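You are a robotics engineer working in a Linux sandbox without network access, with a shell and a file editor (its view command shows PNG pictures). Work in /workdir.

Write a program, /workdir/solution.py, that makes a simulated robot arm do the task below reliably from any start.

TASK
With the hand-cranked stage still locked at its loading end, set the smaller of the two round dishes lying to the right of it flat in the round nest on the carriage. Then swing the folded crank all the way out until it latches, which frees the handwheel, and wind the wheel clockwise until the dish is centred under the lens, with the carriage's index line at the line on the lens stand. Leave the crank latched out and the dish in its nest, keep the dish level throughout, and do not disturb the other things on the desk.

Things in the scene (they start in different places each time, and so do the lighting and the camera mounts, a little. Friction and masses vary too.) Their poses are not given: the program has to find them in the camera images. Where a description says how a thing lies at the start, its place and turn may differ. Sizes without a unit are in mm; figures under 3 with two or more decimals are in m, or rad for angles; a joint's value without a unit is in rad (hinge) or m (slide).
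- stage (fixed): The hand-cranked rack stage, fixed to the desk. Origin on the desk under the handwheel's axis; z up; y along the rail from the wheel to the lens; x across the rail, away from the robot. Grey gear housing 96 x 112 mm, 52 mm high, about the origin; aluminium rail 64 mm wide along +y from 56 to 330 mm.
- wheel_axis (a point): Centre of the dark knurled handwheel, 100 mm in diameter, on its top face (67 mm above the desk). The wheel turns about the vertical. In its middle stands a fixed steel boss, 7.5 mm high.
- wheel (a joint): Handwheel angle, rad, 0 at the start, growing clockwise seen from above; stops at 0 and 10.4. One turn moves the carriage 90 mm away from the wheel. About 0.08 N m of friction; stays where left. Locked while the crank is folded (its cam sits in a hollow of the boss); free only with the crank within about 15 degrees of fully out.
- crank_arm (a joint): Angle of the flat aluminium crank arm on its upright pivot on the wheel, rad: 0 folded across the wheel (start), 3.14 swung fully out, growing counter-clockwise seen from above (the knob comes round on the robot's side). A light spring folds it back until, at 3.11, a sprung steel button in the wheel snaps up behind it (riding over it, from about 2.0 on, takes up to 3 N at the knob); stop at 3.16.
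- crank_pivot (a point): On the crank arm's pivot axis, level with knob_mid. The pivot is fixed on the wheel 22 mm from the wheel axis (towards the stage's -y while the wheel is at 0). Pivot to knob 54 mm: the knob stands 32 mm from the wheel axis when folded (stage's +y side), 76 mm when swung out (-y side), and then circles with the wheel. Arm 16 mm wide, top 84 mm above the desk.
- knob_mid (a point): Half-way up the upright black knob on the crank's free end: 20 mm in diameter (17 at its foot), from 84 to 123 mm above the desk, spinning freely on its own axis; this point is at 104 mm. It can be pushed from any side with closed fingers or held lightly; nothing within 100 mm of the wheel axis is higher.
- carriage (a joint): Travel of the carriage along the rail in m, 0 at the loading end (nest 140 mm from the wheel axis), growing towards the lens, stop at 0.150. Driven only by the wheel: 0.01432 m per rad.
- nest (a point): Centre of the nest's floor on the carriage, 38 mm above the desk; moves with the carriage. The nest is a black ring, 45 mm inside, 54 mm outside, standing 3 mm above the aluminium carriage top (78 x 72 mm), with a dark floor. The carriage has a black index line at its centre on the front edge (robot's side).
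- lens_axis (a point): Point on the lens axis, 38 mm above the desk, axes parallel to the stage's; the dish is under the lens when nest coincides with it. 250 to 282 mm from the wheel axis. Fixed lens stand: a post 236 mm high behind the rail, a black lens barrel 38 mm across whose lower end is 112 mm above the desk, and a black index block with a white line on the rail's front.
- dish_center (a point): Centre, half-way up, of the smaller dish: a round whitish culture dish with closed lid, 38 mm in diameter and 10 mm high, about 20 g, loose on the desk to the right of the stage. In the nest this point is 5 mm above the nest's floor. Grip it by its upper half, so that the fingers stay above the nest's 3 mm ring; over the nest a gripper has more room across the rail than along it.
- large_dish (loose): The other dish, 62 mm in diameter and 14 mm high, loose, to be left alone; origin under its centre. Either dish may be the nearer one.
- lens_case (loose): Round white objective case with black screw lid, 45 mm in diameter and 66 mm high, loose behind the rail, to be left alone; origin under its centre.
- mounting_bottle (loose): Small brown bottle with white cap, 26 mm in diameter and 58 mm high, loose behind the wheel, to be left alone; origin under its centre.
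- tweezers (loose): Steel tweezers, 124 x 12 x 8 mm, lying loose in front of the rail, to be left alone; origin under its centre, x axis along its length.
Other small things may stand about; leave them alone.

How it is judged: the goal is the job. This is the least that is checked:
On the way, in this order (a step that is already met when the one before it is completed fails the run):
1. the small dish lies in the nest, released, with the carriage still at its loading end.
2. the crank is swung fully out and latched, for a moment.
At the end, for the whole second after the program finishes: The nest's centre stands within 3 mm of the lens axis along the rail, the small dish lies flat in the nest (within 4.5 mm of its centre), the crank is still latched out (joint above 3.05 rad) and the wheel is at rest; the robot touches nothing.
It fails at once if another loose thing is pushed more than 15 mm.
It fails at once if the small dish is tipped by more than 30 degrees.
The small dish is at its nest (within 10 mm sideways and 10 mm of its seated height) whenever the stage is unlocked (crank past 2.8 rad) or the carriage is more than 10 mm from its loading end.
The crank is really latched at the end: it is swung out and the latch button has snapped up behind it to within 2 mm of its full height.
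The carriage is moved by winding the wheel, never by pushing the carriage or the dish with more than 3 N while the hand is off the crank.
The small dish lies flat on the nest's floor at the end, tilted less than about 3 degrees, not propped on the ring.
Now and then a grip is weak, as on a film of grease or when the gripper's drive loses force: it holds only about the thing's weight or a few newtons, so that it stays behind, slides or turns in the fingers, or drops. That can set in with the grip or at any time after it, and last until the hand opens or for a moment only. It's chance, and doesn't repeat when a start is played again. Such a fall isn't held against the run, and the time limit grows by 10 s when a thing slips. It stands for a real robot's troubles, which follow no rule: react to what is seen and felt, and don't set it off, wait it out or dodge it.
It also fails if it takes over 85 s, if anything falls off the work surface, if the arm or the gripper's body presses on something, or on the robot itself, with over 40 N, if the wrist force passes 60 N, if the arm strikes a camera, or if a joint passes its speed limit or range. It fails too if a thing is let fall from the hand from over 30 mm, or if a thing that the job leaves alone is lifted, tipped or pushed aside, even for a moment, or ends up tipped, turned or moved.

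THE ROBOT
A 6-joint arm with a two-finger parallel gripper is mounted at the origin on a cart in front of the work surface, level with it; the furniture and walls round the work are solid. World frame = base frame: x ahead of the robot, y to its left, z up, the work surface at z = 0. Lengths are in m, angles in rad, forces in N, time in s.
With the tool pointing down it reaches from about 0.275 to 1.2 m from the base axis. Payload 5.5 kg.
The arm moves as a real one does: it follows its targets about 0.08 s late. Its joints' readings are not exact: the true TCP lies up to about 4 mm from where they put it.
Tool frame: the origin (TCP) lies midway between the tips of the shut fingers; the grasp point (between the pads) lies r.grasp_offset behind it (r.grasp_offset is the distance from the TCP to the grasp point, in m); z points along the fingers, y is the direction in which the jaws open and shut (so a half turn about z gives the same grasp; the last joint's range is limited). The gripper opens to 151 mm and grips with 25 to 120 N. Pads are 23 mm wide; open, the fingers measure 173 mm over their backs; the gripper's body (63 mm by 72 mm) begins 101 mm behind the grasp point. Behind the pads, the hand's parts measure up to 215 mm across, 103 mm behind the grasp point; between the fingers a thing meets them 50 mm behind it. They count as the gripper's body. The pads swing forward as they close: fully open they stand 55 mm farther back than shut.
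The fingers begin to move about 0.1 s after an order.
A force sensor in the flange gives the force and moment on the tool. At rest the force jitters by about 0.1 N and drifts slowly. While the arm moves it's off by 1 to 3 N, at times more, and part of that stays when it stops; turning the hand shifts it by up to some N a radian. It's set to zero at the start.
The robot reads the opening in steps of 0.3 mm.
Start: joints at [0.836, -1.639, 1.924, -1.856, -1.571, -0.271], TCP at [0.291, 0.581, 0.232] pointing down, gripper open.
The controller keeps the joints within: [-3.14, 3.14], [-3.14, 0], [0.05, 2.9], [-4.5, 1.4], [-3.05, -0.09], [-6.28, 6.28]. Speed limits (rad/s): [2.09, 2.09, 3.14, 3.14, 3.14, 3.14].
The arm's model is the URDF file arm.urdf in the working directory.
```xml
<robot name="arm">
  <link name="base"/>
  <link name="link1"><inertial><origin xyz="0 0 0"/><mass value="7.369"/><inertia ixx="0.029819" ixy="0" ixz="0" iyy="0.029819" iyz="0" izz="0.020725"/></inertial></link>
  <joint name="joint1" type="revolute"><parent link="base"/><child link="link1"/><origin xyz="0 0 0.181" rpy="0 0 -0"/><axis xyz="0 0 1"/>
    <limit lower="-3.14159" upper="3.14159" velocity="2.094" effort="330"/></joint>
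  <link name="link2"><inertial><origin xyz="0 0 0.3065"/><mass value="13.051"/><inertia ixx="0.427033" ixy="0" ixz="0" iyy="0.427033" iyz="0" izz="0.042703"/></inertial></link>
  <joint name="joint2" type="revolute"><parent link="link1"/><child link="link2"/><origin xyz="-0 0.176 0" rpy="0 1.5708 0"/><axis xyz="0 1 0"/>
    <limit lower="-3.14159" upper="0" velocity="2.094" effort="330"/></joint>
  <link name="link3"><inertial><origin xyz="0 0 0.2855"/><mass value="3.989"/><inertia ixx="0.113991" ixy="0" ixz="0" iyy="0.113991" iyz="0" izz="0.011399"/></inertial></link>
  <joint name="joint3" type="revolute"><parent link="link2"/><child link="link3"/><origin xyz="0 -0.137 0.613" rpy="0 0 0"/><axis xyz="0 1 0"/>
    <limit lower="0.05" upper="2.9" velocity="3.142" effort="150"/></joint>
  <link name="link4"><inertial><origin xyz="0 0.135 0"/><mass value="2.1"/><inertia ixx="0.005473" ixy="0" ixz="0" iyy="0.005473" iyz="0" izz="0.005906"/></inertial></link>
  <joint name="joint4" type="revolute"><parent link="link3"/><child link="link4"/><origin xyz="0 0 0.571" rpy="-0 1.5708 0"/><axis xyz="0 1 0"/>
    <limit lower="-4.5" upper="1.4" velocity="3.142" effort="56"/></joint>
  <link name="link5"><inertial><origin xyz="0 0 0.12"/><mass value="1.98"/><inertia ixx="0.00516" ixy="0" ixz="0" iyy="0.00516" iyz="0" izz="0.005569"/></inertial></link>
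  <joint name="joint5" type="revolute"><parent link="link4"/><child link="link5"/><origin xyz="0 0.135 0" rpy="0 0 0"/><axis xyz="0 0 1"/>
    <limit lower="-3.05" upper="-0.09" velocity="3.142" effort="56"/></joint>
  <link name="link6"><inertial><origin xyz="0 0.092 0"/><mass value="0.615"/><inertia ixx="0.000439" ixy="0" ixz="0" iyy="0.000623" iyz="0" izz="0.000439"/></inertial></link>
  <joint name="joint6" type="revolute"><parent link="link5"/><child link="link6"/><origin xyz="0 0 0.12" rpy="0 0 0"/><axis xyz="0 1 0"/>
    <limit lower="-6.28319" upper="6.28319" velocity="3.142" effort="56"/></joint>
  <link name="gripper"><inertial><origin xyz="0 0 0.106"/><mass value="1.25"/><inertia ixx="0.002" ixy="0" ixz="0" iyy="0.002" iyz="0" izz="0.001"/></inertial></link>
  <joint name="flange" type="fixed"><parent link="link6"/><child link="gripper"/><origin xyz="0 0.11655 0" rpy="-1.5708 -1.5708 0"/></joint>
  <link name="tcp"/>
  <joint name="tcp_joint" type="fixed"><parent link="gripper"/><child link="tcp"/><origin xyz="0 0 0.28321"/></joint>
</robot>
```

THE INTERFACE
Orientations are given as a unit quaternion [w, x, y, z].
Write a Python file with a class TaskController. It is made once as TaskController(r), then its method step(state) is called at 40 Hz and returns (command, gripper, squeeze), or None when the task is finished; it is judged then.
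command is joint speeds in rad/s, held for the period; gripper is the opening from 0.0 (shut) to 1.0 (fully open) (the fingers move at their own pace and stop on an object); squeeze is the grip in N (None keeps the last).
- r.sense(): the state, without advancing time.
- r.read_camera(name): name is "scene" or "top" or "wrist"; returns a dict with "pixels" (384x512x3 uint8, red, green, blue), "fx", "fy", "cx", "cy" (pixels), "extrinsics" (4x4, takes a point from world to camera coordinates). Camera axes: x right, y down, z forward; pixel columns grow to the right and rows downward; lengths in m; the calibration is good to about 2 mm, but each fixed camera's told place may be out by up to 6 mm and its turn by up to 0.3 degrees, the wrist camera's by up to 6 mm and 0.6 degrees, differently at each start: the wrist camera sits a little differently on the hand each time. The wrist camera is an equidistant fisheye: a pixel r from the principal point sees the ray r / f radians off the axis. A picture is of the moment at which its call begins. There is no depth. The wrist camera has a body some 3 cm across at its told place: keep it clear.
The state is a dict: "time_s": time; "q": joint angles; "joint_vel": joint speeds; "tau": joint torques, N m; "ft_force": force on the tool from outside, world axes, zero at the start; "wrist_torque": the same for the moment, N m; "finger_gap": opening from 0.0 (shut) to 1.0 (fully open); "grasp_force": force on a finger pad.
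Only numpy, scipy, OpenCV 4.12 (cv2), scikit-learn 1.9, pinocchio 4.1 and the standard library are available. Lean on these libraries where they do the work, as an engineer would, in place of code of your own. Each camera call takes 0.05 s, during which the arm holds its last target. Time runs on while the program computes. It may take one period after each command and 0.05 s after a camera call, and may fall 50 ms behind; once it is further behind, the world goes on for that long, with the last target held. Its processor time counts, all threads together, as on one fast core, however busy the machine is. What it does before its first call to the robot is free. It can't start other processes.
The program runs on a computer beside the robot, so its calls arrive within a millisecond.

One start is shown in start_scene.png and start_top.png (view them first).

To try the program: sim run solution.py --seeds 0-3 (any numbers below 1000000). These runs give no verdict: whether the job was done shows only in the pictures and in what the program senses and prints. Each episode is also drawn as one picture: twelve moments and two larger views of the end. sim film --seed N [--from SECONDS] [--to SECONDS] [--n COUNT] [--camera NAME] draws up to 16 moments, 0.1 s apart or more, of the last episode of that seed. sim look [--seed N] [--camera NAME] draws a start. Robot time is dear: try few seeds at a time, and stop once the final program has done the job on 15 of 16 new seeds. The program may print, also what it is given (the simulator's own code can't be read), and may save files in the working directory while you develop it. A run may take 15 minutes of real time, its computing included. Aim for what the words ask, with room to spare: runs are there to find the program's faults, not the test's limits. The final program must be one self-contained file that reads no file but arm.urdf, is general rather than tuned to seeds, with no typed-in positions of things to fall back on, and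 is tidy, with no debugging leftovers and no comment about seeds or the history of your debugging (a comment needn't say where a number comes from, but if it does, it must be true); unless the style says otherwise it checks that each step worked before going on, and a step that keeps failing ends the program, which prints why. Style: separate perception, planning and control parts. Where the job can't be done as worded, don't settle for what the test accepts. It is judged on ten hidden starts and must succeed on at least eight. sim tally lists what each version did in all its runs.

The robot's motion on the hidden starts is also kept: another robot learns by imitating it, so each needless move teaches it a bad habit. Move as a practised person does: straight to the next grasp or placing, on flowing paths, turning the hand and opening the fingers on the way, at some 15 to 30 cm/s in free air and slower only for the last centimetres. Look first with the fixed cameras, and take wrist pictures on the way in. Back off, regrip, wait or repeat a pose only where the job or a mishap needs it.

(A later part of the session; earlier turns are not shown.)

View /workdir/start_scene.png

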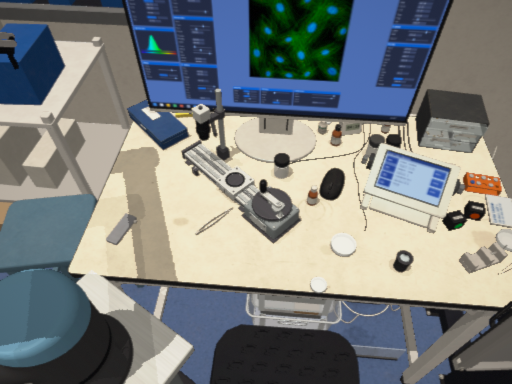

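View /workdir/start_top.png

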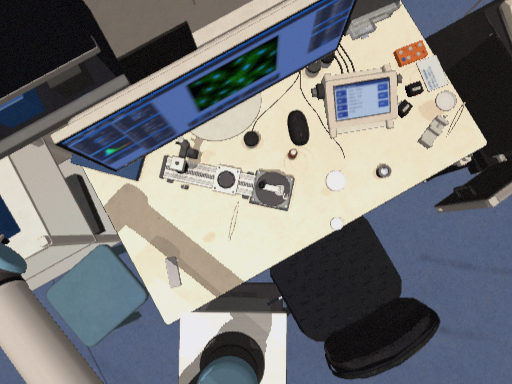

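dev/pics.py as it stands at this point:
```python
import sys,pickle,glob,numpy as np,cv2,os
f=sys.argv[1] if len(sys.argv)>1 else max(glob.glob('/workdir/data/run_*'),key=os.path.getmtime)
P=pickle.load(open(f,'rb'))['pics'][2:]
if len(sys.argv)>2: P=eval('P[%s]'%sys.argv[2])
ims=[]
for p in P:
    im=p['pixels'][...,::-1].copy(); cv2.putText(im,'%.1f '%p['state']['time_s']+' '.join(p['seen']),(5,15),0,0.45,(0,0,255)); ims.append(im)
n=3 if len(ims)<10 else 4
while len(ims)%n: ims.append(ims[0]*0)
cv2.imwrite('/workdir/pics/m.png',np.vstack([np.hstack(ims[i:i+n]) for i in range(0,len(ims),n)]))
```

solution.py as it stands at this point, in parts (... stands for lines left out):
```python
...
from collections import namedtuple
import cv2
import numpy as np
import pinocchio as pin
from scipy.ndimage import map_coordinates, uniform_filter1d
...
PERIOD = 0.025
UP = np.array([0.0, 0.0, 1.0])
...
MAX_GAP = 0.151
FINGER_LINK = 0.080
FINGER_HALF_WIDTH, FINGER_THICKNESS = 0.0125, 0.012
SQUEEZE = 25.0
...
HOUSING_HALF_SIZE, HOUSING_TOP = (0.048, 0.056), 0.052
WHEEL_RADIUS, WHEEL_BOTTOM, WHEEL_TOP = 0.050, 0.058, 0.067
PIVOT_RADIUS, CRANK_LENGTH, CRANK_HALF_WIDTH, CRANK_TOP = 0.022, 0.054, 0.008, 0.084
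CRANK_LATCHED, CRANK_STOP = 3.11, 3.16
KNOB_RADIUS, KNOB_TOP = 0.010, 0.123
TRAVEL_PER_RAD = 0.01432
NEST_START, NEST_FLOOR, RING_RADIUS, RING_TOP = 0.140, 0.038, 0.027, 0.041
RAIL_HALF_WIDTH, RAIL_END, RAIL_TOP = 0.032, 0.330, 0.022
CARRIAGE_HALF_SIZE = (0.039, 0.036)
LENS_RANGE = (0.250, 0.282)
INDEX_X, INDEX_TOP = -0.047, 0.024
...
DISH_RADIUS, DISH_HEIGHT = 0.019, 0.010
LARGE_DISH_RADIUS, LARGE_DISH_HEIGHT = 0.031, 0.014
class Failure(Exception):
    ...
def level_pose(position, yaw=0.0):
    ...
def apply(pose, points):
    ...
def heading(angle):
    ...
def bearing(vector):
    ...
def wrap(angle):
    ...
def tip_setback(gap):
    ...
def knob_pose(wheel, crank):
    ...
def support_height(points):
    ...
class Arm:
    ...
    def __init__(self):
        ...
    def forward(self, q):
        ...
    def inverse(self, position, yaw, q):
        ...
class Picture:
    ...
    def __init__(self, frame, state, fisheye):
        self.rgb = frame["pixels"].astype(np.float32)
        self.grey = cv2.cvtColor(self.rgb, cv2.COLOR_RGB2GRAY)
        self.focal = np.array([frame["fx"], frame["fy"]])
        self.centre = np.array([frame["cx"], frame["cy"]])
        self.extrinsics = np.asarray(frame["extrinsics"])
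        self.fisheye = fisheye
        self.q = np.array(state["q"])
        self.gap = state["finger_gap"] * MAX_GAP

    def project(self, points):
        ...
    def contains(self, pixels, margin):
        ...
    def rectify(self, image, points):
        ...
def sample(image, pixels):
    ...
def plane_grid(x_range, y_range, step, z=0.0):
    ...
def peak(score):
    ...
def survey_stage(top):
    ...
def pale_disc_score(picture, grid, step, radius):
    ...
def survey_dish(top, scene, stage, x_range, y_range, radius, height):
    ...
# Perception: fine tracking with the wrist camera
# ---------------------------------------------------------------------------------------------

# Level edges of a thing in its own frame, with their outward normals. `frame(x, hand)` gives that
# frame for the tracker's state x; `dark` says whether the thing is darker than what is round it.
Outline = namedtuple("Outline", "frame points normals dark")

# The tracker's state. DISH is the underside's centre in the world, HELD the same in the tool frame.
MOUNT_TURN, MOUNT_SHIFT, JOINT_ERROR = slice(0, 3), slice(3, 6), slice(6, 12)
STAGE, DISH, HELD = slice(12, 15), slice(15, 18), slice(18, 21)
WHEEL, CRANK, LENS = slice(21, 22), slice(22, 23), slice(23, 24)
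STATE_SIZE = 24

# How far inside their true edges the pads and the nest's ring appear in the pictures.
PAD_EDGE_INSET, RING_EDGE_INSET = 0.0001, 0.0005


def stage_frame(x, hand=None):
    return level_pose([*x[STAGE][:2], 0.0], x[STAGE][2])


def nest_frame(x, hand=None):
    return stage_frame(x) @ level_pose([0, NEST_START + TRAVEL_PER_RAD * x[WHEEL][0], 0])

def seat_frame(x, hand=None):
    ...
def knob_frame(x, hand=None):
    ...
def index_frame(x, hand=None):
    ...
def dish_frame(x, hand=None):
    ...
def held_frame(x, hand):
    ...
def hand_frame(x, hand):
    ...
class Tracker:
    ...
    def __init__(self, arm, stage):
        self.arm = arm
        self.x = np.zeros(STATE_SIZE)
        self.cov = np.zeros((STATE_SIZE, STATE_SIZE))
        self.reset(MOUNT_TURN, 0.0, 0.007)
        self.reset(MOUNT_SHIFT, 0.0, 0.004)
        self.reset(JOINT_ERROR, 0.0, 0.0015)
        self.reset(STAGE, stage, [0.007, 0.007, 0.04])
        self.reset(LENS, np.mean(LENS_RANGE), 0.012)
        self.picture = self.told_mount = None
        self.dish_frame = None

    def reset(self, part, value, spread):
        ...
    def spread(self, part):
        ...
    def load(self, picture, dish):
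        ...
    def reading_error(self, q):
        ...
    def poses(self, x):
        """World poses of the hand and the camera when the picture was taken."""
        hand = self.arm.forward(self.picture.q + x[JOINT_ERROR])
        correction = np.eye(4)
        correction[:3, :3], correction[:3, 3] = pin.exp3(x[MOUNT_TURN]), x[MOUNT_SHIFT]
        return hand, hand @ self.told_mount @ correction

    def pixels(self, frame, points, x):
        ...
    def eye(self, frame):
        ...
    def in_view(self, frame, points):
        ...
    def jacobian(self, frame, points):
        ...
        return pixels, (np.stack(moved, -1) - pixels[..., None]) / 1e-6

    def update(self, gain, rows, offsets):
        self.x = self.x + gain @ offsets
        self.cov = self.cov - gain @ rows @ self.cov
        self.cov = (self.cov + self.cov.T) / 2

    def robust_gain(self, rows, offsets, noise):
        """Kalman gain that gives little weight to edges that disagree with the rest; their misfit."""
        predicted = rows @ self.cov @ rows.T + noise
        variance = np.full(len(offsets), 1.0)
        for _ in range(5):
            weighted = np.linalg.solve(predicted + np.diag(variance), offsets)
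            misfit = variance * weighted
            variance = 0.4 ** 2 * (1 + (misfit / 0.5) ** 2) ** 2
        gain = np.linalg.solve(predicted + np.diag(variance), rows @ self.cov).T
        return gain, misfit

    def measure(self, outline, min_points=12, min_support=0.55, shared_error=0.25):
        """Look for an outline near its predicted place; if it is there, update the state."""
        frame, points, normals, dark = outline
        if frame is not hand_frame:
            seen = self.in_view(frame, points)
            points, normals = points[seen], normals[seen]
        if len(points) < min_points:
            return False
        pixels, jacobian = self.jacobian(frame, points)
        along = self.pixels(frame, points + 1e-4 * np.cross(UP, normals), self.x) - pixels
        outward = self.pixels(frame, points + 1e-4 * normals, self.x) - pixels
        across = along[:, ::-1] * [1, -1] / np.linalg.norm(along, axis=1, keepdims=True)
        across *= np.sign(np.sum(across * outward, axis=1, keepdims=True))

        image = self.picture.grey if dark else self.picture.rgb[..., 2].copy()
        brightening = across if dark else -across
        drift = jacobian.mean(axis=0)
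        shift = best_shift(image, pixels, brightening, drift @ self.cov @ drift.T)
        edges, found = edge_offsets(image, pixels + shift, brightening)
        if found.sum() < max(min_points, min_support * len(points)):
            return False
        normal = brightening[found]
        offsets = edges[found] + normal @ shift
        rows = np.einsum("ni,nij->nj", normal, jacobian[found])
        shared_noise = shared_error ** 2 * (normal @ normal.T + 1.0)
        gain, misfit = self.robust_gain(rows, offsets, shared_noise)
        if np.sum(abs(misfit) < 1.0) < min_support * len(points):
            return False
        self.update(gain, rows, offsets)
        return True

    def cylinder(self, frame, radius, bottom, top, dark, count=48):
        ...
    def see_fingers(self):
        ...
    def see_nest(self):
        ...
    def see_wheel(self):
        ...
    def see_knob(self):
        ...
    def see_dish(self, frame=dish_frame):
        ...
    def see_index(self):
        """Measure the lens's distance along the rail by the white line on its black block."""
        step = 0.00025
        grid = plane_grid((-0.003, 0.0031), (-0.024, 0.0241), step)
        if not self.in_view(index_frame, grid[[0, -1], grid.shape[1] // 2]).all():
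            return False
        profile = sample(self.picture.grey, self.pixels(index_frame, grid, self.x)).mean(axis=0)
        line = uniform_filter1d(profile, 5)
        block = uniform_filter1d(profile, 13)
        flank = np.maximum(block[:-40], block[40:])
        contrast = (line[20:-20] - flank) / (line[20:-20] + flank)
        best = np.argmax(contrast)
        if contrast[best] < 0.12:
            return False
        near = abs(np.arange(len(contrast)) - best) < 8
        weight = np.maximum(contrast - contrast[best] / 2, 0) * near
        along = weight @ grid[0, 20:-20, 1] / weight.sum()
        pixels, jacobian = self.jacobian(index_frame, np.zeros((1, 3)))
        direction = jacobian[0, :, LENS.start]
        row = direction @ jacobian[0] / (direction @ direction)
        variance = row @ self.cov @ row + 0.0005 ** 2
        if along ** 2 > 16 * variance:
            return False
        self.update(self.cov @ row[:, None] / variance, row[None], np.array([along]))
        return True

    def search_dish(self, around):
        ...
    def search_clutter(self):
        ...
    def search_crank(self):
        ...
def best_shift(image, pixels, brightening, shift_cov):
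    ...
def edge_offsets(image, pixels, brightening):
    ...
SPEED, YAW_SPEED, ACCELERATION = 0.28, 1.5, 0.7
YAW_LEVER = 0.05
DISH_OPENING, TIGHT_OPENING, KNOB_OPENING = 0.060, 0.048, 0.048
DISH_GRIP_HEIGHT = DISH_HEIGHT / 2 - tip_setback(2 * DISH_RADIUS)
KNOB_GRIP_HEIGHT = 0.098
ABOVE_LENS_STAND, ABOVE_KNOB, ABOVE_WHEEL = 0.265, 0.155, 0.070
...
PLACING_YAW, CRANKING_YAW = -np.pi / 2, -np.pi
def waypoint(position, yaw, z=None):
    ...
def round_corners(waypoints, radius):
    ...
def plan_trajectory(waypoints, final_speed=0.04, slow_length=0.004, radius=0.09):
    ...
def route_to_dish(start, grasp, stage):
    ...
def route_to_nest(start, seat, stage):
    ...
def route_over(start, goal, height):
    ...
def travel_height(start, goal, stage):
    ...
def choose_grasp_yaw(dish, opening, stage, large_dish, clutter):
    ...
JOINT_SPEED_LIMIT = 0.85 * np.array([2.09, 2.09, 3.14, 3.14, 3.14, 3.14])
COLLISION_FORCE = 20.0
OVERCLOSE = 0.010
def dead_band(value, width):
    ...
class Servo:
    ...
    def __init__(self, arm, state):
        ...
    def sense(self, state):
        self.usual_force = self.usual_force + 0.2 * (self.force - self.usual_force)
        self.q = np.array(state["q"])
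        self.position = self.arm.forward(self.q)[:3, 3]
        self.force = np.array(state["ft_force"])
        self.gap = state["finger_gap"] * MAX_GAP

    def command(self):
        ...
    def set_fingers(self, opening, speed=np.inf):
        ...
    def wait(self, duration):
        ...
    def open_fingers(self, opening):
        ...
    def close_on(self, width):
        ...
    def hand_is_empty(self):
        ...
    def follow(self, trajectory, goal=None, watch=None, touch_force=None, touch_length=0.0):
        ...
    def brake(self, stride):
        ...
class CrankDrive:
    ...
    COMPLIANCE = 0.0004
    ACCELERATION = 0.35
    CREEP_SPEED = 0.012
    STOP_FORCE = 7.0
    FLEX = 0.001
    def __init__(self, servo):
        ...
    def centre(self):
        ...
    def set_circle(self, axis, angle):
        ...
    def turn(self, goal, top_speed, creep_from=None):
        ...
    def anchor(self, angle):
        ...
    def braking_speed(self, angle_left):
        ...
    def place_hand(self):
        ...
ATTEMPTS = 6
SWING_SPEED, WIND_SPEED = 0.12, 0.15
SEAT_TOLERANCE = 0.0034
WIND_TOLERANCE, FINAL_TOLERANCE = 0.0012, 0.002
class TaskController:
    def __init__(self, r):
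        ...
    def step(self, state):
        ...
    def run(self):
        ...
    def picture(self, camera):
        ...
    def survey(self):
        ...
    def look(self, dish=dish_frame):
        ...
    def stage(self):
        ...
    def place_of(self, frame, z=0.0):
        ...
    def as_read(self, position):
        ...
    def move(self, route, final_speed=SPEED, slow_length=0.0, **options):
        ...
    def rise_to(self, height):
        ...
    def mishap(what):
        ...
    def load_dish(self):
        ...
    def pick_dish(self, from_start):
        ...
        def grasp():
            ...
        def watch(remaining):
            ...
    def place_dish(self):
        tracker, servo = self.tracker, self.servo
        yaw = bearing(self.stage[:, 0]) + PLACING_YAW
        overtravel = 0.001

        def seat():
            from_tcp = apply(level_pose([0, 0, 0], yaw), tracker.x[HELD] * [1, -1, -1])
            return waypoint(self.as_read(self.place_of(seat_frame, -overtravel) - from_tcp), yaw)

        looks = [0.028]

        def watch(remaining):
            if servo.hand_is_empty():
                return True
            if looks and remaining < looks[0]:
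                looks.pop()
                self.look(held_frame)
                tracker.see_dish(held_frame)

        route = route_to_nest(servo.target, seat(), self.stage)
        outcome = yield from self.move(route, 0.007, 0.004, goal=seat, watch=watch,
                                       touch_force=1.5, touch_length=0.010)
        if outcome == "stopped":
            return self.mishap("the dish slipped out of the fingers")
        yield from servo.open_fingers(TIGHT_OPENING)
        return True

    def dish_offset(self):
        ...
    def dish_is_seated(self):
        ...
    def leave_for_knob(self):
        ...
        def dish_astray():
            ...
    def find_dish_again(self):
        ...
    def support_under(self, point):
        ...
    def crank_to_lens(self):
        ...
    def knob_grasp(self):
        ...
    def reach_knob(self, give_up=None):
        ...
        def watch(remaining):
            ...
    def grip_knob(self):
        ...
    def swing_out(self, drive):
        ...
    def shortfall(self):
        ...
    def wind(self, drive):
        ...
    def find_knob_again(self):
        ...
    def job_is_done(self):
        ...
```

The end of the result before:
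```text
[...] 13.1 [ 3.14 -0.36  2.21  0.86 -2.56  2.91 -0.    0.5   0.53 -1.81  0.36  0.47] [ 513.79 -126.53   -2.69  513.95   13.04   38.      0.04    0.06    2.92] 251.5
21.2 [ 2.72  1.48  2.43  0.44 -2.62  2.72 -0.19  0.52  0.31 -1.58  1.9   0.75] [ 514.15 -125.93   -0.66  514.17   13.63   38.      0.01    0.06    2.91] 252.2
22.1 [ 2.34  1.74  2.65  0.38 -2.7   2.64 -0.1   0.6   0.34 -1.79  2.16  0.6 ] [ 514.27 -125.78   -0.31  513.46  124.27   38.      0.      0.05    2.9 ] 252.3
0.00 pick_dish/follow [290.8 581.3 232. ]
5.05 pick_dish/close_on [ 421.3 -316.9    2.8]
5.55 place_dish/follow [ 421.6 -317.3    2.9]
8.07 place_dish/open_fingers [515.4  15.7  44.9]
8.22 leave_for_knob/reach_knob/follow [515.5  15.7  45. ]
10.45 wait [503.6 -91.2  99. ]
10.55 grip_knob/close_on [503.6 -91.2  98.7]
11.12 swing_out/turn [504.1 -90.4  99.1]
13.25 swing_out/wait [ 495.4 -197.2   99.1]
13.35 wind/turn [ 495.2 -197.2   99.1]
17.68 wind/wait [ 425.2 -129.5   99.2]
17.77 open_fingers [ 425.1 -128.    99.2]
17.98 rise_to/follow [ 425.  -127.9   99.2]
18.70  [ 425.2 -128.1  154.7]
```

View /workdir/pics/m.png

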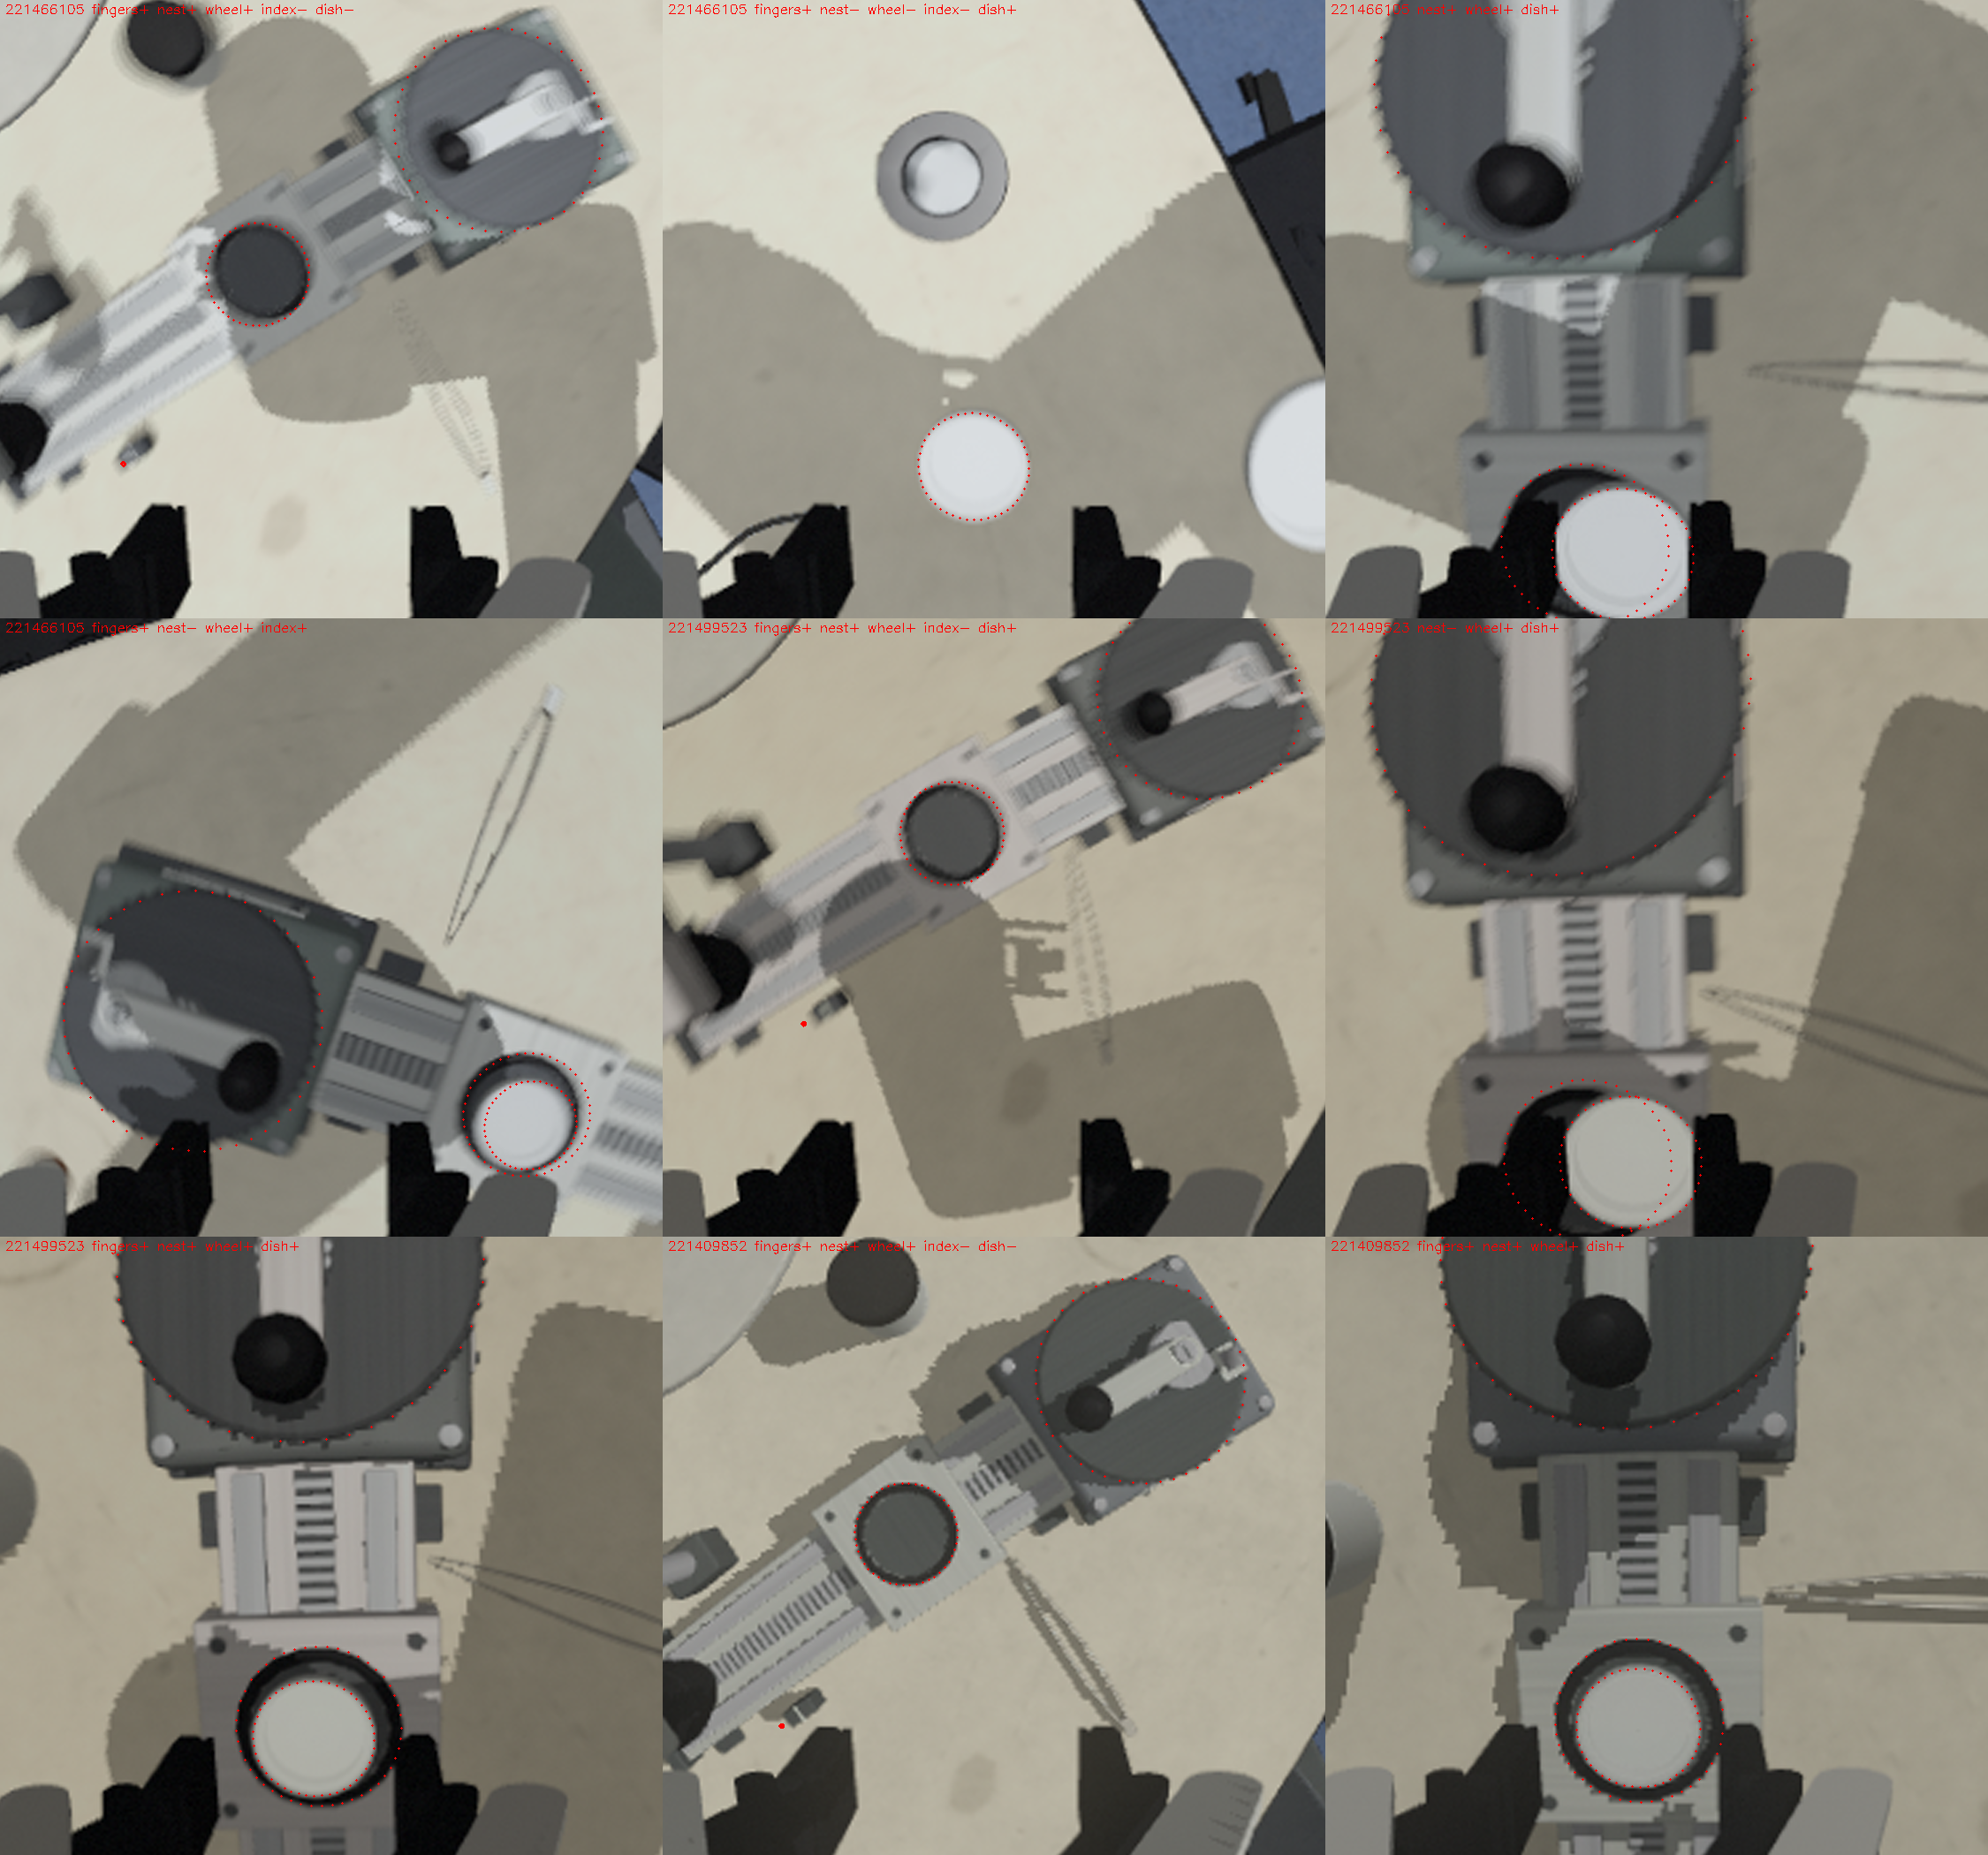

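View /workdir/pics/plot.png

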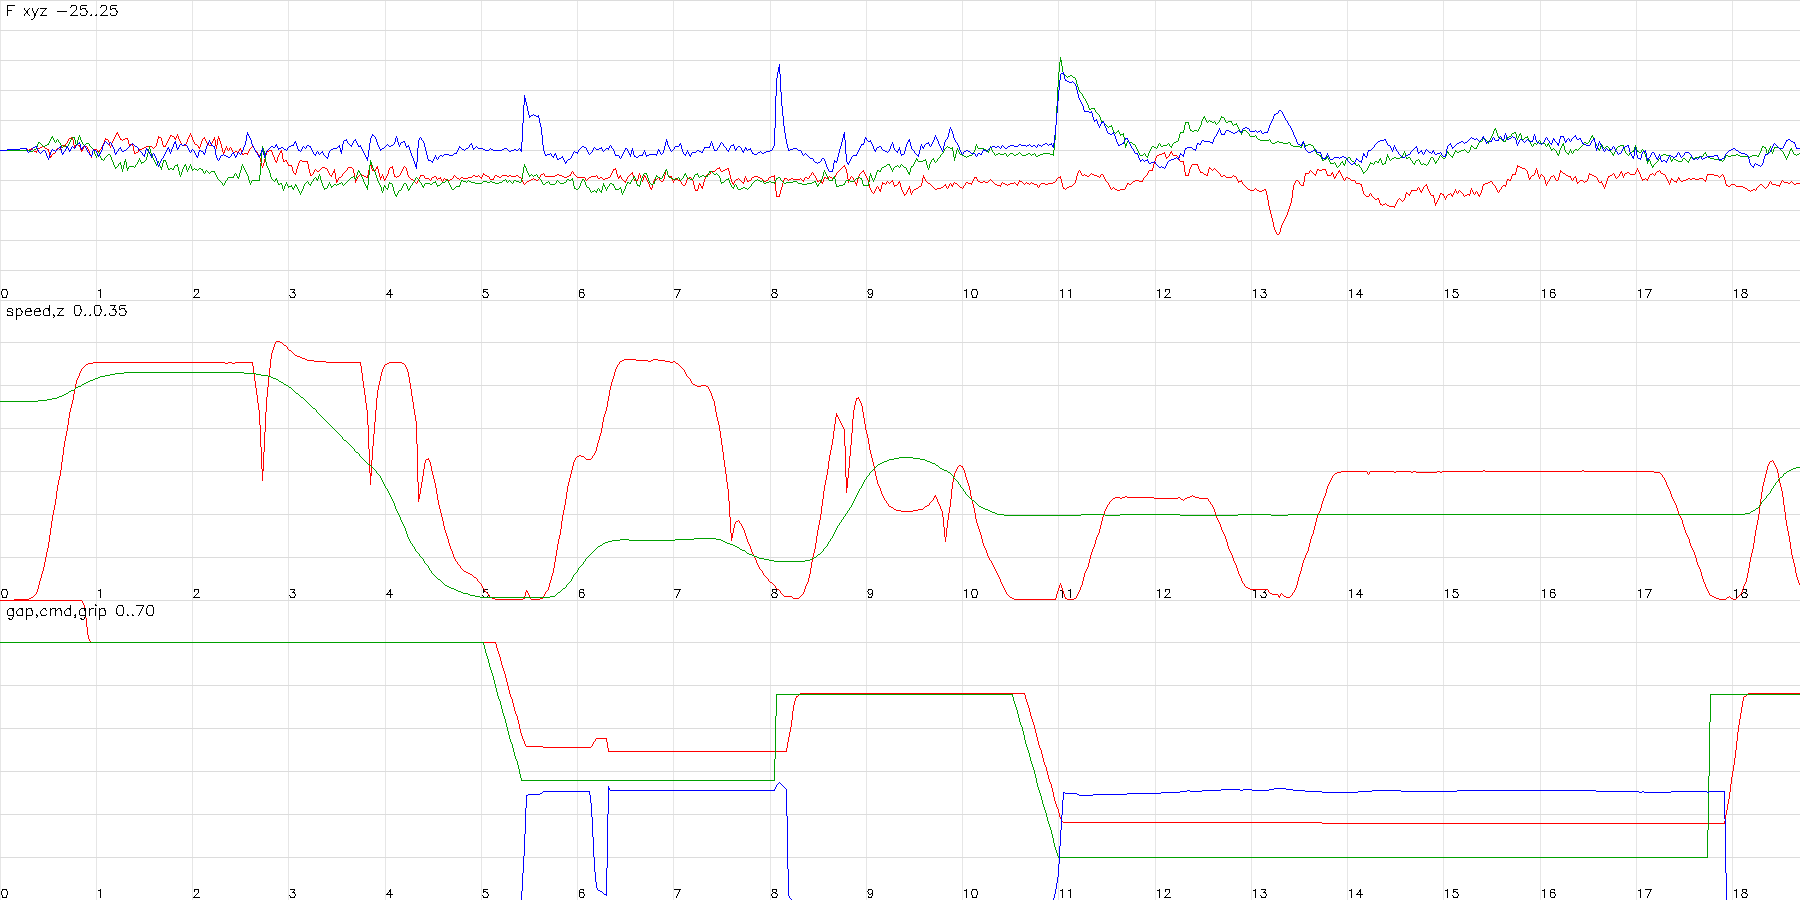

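```bash
cd /workdir; cp solution.py dev/sol_v1.py; python3 - <<'E'
s=open('solution.py').read()
def rep(a,b):
    global s
    assert s.count(a)==1,a
    s=s.replace(a,b)
rep('''        self.q = np.array(state["q"])
        self.gap = state["finger_gap"] * MAX_GAP

    def project''','''        self.q, self.joint_speeds = np.array(state["q"]), np.array(state["joint_vel"])
        self.gap = state["finger_gap"] * MAX_GAP

    def project''')
rep('''WHEEL, CRANK, LENS = slice(21, 22), slice(22, 23), slice(23, 24)
STATE_SIZE = 24''','''WHEEL, CRANK, LENS, BLUR_LAG = slice(21, 22), slice(22, 23), slice(23, 24), slice(24, 25)
STATE_SIZE = 25''')
rep("HELD the same in the tool frame.\n","HELD the same in the tool frame.\n# BLUR_LAG is the time by which a picture, blurred by the hand's motion, trails the joint readings.\n")
rep("        self.reset(STAGE, stage,","        self.reset(BLUR_LAG, 0.003, 0.005)\n        self.reset(STAGE, stage,")
rep("        hand = self.arm.forward(self.picture.q + x[JOINT_ERROR])\n","        picture = self.picture\n        hand = self.arm.forward(picture.q + x[JOINT_ERROR] - x[BLUR_LAG] * picture.joint_speeds)\n")
rep('''        shared_noise = shared_error ** 2 * (normal @ normal.T + 1.0)
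        gain, misfit = self.robust_gain(rows, offsets, shared_noise)
        if np.sum(abs(misfit) < 1.0) < min_support * len(points):''','''        blur = BLUR_ERROR * rows[:, BLUR_LAG.start]
        shared_noise = shared_error ** 2 * (normal @ normal.T + 1.0) + np.outer(blur, blur) / 4
        scatter = np.hypot(0.4, blur)
        gain, misfit = self.robust_gain(rows, offsets, shared_noise, scatter)
        if np.sum(abs(misfit) < 2.5 * scatter) < min_support * len(points):''')
rep("def robust_gain(self, rows, offsets, noise):","def robust_gain(self, rows, offsets, shared_noise, scatter):")
rep("rows.T + noise","rows.T + shared_noise")
rep("variance = np.full(len(offsets), 1.0)","variance = (2.5 * scatter) ** 2")
rep("variance = 0.4 ** 2 * (1 + (misfit / 0.5) ** 2) ** 2","variance = (scatter * (1 + (0.8 * misfit / scatter) ** 2)) ** 2")
rep("PAD_EDGE_INSET, RING_EDGE_INSET = 0.0001, 0.0005\n","PAD_EDGE_INSET, RING_EDGE_INSET = 0.0001, 0.0005\n# A moving edge is placed no better than the way it travels in this time.\nBLUR_ERROR = 0.003\n")
rep("row @ self.cov @ row + 0.0005 ** 2","row @ self.cov @ row + 0.0005 ** 2 + (BLUR_ERROR * row[BLUR_LAG.start]) ** 2")
rep("looks = [0.028]","looks = [0.021]")
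open('solution.py','w').write(s)
E
cat > dev/replay.py <<'E'
import sys,pickle,glob,os
os.chdir('/workdir'); exec(open(sys.argv[1]).read())
np.set_printoptions(precision=1,suppress=True,linewidth=220,sign=' ',floatmode='fixed')
arm=Arm()
for f in sorted(glob.glob('data/run_*')):
    R=pickle.load(open(f,'rb')); P=R['pics']
    if not(len(P) in(10,11) and P[5]['state']['grasp_force']>5): continue
    top,scene=[Picture(p,p['state'],False) for p in P[:2]]; P=P[2:]
    T=Tracker(arm,survey_stage(top)); D=survey_dish(top,scene,stage_frame(T.x),(-.2,.2),(-.36,-.06),.019,.01); T.reset(DISH,D*[1,1,0],[.007,.007,0])
    qs={l['phase'].split('/')[0]+'/'+l['phase'].split('/')[-1]:l['q'] for l in R['log']}
    qg,qn,qk=qs['pick_dish/close_on'],qs['place_dish/open_fingers'],qs.get('grip_knob/close_on',qs.get('close_on/close_on'))
    def rel(q,fr,z): return apply(np.linalg.inv(arm.forward(q+T.x[JOINT_ERROR])),apply(fr(T.x),z*UP))*1e3
    out='';N=[];K=[]
    for i,p in enumerate(P):
        fr=dish_frame if i<3 else held_frame if i==3 else seat_frame
        if i==3:
            g=rel(qg,dish_frame,0); T.reset(HELD,g*[1,0,1]/1e3,[.002,.0003,.0005])
        if i>=6: T.reset(CRANK,3.11,0); T.reset(WHEEL,p['x'][21],0.15)
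        T.load(Picture(p,p['state'],True),fr); ok=[]
        if T.picture.gap>.045: ok.append(T.see_fingers())
        ok+=[T.see_nest(),T.see_wheel()]
        if i!=3 and i!=4: ok.append(T.see_index())
        if i<4: ok.append(T.see_dish(fr))
        if i==4: T.reset(DISH,apply(seat_frame(T.x),0*UP),[.003,.003,0]); ok.append(T.see_dish())
        out+=''.join('.+'[int(o)] for o in ok)+' '
        if i in(2,3,4): N.append(rel(qn,seat_frame,0))
        if i==3: h=T.x[HELD][0]*1e3
        if i==5: K=rel(qk,knob_frame,0.098); L=T.x[23]
    print(f[9:18],out,'lag',(T.x[24:]*1e3),'grasp',g,'held%.1f'%h,'nest',N[0]-N[2],N[1]-N[2],'dL%.1f'%((L-T.x[23])*1e3),T.x[7:12]*1e3)
E
python3 dev/replay.py dev/sol_v1.py; echo; python3 dev/replay.py solution.py
```

```text
220593004 ++++. +...+ +...+ .++ ++. +++. ++++ +++ ++++  lag [] grasp [-0.1  0.2  2.9] held-0.3 nest [-0.4 -0.2  0.1] [ 0.1  0.2  0.0] dL0.6 [-0.9 -0.6 -1.8  3.0 -0.4]
220759073 +++++ +...+ +...+ +++ ++++ ++++ +.+ .+.+  lag [] grasp [-0.2  0.2  3.0] held-0.4 nest [-0.3 -0.4 -0.3] [-0.0 -0.1  0.0] dL-0.3 [ 0.3 -0.6 -2.7  3.5 -1.9]
220763204 ++++. +...+ +...+ +++ ++++ ++++ +.+ ++.+  lag [] grasp [-0.2  0.2  3.0] held-0.2 nest [-0.1  0.3 -0.1] [-0.1  0.0 -0.0] dL-0.3 [-0.3 -0.6 -1.8  2.8 -0.0]
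220772682 ++++. +...+ +...+ +++ ++++ ++++ +.+ +.+ ++.+  lag [] grasp [-0.2  0.3  3.0] held-0.6 nest [ 1.7  1.2 -0.1] [-0.1  0.0 -0.1] dL-0.7 [ 0.2 -0.4 -0.7  5.3 -1.7]
220797662 ++++. +...+ +...+ +++ ++.+ ++++ +.+ ++++  lag [] grasp [-0.2  0.2  3.0] held0.1 nest [-0.5  1.0 -0.1] [-0.1  0.3 -0.1] dL-0.4 [-0.5 -0.9 -2.0  1.9 -0.4]
220806915 ++++. +...+ +...+ +++ ++.+ ++++ +++ ++++  lag [] grasp [-0.2  0.2  3.0] held0.1 nest [-0.8  1.0 -0.0] [-0.1  0.1 -0.1] dL-0.3 [-0.3 -0.9 -2.1  2.5 -0.3]
221399952 +++++ +...+ +...+ +++ ++++ ++++ +.+ ++.+  lag [] grasp [-0.3  0.2  3.0] held-0.1 nest [-0.2  0.0 -0.2] [-0.0 -0.0 -0.0] dL-0.3 [ 0.1 -1.1 -2.9  3.6 -0.8]
221401506 +++++ +...+ +...+ +++ ++++ ++++ +++ ++++  lag [] grasp [-0.3  0.2  3.0] held-0.4 nest [ 0.3 -0.4 -0.6] [-0.1 -0.0 -0.1] dL-0.3 [-0.2 -1.0 -2.5  2.5 -1.8]
221403680 ++++. +...+ +...+ +++ ++++ ++++ +.+ ++.+  lag [] grasp [-0.2  0.2  3.0] held-0.1 nest [-0.3  0.9  0.1] [-0.1  0.0 -0.0] dL-0.2 [ 0.1 -0.7 -1.7  3.2 -0.5]
221450257 ++++. +...+ +...+ +++ ++++ ++++ +.+ ++.+  lag [] grasp [-0.2  0.2  3.0] held-0.1 nest [-0.4  0.3 -0.3] [-0.0  0.0 -0.1] dL-0.2 [-0.2 -0.2 -1.6  2.8  0.5]
221452325 ++++. +...+ +...+ +++ ++++ ++++ +.+ ++.+  lag [] grasp [-0.2  0.2  3.0] held0.3 nest [-1.1  0.4 -0.1] [-0.1  0.0  0.1] dL-0.2 [-0.4 -0.4 -1.9  2.9  0.3]
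221463922 +++++ +...+ +...+ +++ ++++ ++++ +.+ ++.+  lag [] grasp [-0.2  0.2  3.0] held-0.3 nest [-0.1 -0.4 -0.4] [-0.1 -0.1 -0.0] dL-0.4 [ 0.3 -1.2 -2.7  3.5 -1.4]
221466105 +++.. +...+ +...+ +++ ++++ +.++ +.+ +.+ ++.+  lag [] grasp [-0.2  0.2  3.0] held-1.4 nest [ 1.3 -0.2  0.1] [-0.1 -0.7  0.1] dL-2.6 [-0.5  0.9 -0.4  5.2  0.7]
221494365 ++++. +...+ +...+ +++ ++++ ++++ +.+ ++++  lag [] grasp [-0.2  0.2  3.0] held-0.2 nest [ 0.1  0.6 -0.1] [-0.0  0.1  0.0] dL-0.4 [-0.3 -0.6 -1.5  3.0  0.1]
221499523 +++.+ +...+ +...+ .++ ++++ ++++ +.+ ++.+  lag [] grasp [-0.3  0.2  3.0] held0.2 nest [ 2.4  0.4  0.6] [ 0.7 -0.4  1.2] dL-2.7 [ 0.6  0.1 -0.6  5.3 -3.4]

220593004 ++++. +...+ +...+ .++ ++. +++. ++++ +++ ++++  lag [ 0.7] grasp [-0.4  0.3  2.9] held-0.3 nest [-1.2 -0.2  0.0] [-0.0  0.2 -0.0] dL0.5 [-0.9 -0.8 -1.8  2.5 -0.1]
220759073 +++++ +...+ +...+ .++ ++++ ++++ +.+ .+.+  lag [ 1.1] grasp [-0.7  0.3  3.1] held-0.4 nest [-1.0 -0.4 -0.1] [-0.4  0.0 -0.4] dL-0.3 [-0.1 -0.5 -2.0  2.6 -1.0]
220763204 ++++. +...+ +...+ +++ ++++ ++++ +.+ ++.+  lag [ 0.4] grasp [-0.3  0.2  2.9] held-0.2 nest [-0.4  0.1 -0.2] [-0.1  0.1 -0.0] dL-0.5 [-0.3 -0.6 -1.8  2.5 -0.0]
220772682 ++++. +...+ +...+ +++ ++++ ++++ +.+ +.+ ++++  lag [ 6.1] grasp [-0.6  0.3  3.1] held-0.7 nest [ 0.0 -0.2 -0.5] [ 0.0  0.0 -0.3] dL-0.6 [-0.6 -1.0 -2.0  2.1 -0.4]
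220797662 ++++. +...+ +...+ +++ ++.+ ++++ +.+ ++++  lag [ 1.5] grasp [-0.4  0.2  2.9] held0.1 nest [-1.7  0.3 -0.4] [-0.1  0.2 -0.1] dL-0.6 [-0.9 -1.1 -2.2  1.3 -0.1]
220806915 ++++. +...+ +...+ .++ ++.+ ++++ +++ ++++  lag [ 0.9] grasp [-0.3  0.2  2.9] held0.2 nest [-1.6  0.0 -0.2] [-0.7  0.4 -0.6] dL-0.6 [-0.5 -0.8 -2.1  2.0 -0.1]
221399952 +++++ +...+ +...+ +++ ++++ ++++ +.+ ++.+  lag [ 0.9] grasp [-0.9  0.2  2.9] held-0.1 nest [-1.4  0.2 -0.2] [-0.0  0.1 -0.0] dL-0.4 [-0.1 -1.1 -2.5  3.2 -0.2]
221401506 +++++ +...+ +...+ +++ ++++ ++++ +++ ++++  lag [ 1.4] grasp [-0.8  0.1  3.1] held-0.5 nest [-0.9 -0.2 -0.6] [-0.0  0.0 -0.1] dL-0.5 [-0.6 -1.1 -2.4  2.0 -0.9]
221403680 ++++. +...+ +...+ +++ ++++ ++++ +.+ ++.+  lag [ 0.3] grasp [-0.2  0.2  2.9] held-0.1 nest [-0.9  0.4 -0.1] [-0.0  0.1  0.0] dL-0.3 [-0.1 -0.7 -1.7  2.8 -0.3]
221450257 ++++. +...+ +...+ +++ ++++ ++++ +.+ ++.+  lag [ 0.1] grasp [-0.4  0.3  3.0] held-0.1 nest [-1.1 -0.3 -0.5] [ 0.0  0.0 -0.1] dL-0.3 [-0.3 -0.2 -1.5  2.7  0.5]
221452325 ++++. +...+ +...+ +++ ++++ ++++ +.+ ++.+  lag [-0.1] grasp [-0.4  0.3  2.9] held0.3 nest [-2.1  0.0 -0.3] [-0.0  0.1  0.1] dL-0.5 [-0.5 -0.4 -1.7  2.6  0.3]
221463922 +++++ +...+ +...+ +++ ++++ ++++ +.+ ++.+  lag [ 1.2] grasp [-1.0  0.1  3.0] held-0.4 nest [-1.4 -0.3 -0.3] [-0.0 -0.1 -0.0] dL-0.4 [-0.0 -1.2 -2.4  3.0 -0.7]
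221466105 +++.. +...+ +...+ +++ ++++ ++++ +.+ +.+ ++.+  lag [ 10.6] grasp [-0.7  0.2  3.1] held-1.5 nest [-0.2 -0.6 -0.1] [-0.4 -1.2 -0.0] dL-1.0 [-0.9 -0.6 -2.2  2.6  0.6]
221494365 ++++. +...+ +...+ +++ ++++ ++++ +.+ ++++  lag [ 0.8] grasp [-0.3  0.3  2.8] held-0.1 nest [-0.9  0.1 -0.4] [ 0.1  0.3  0.0] dL-0.7 [-0.5 -0.6 -1.7  2.5  0.3]
221499523 +++.+ +...+ +...+ +++ ++++ ++++ +.+ ++.+  lag [ 10.8] grasp [-1.7 -0.1  3.1] held0.1 nest [ 0.4  0.1 -0.1] [-0.0  0.3  0.1] dL-0.8 [-0.4 -0.7 -1.3  2.9 -0.2]
```

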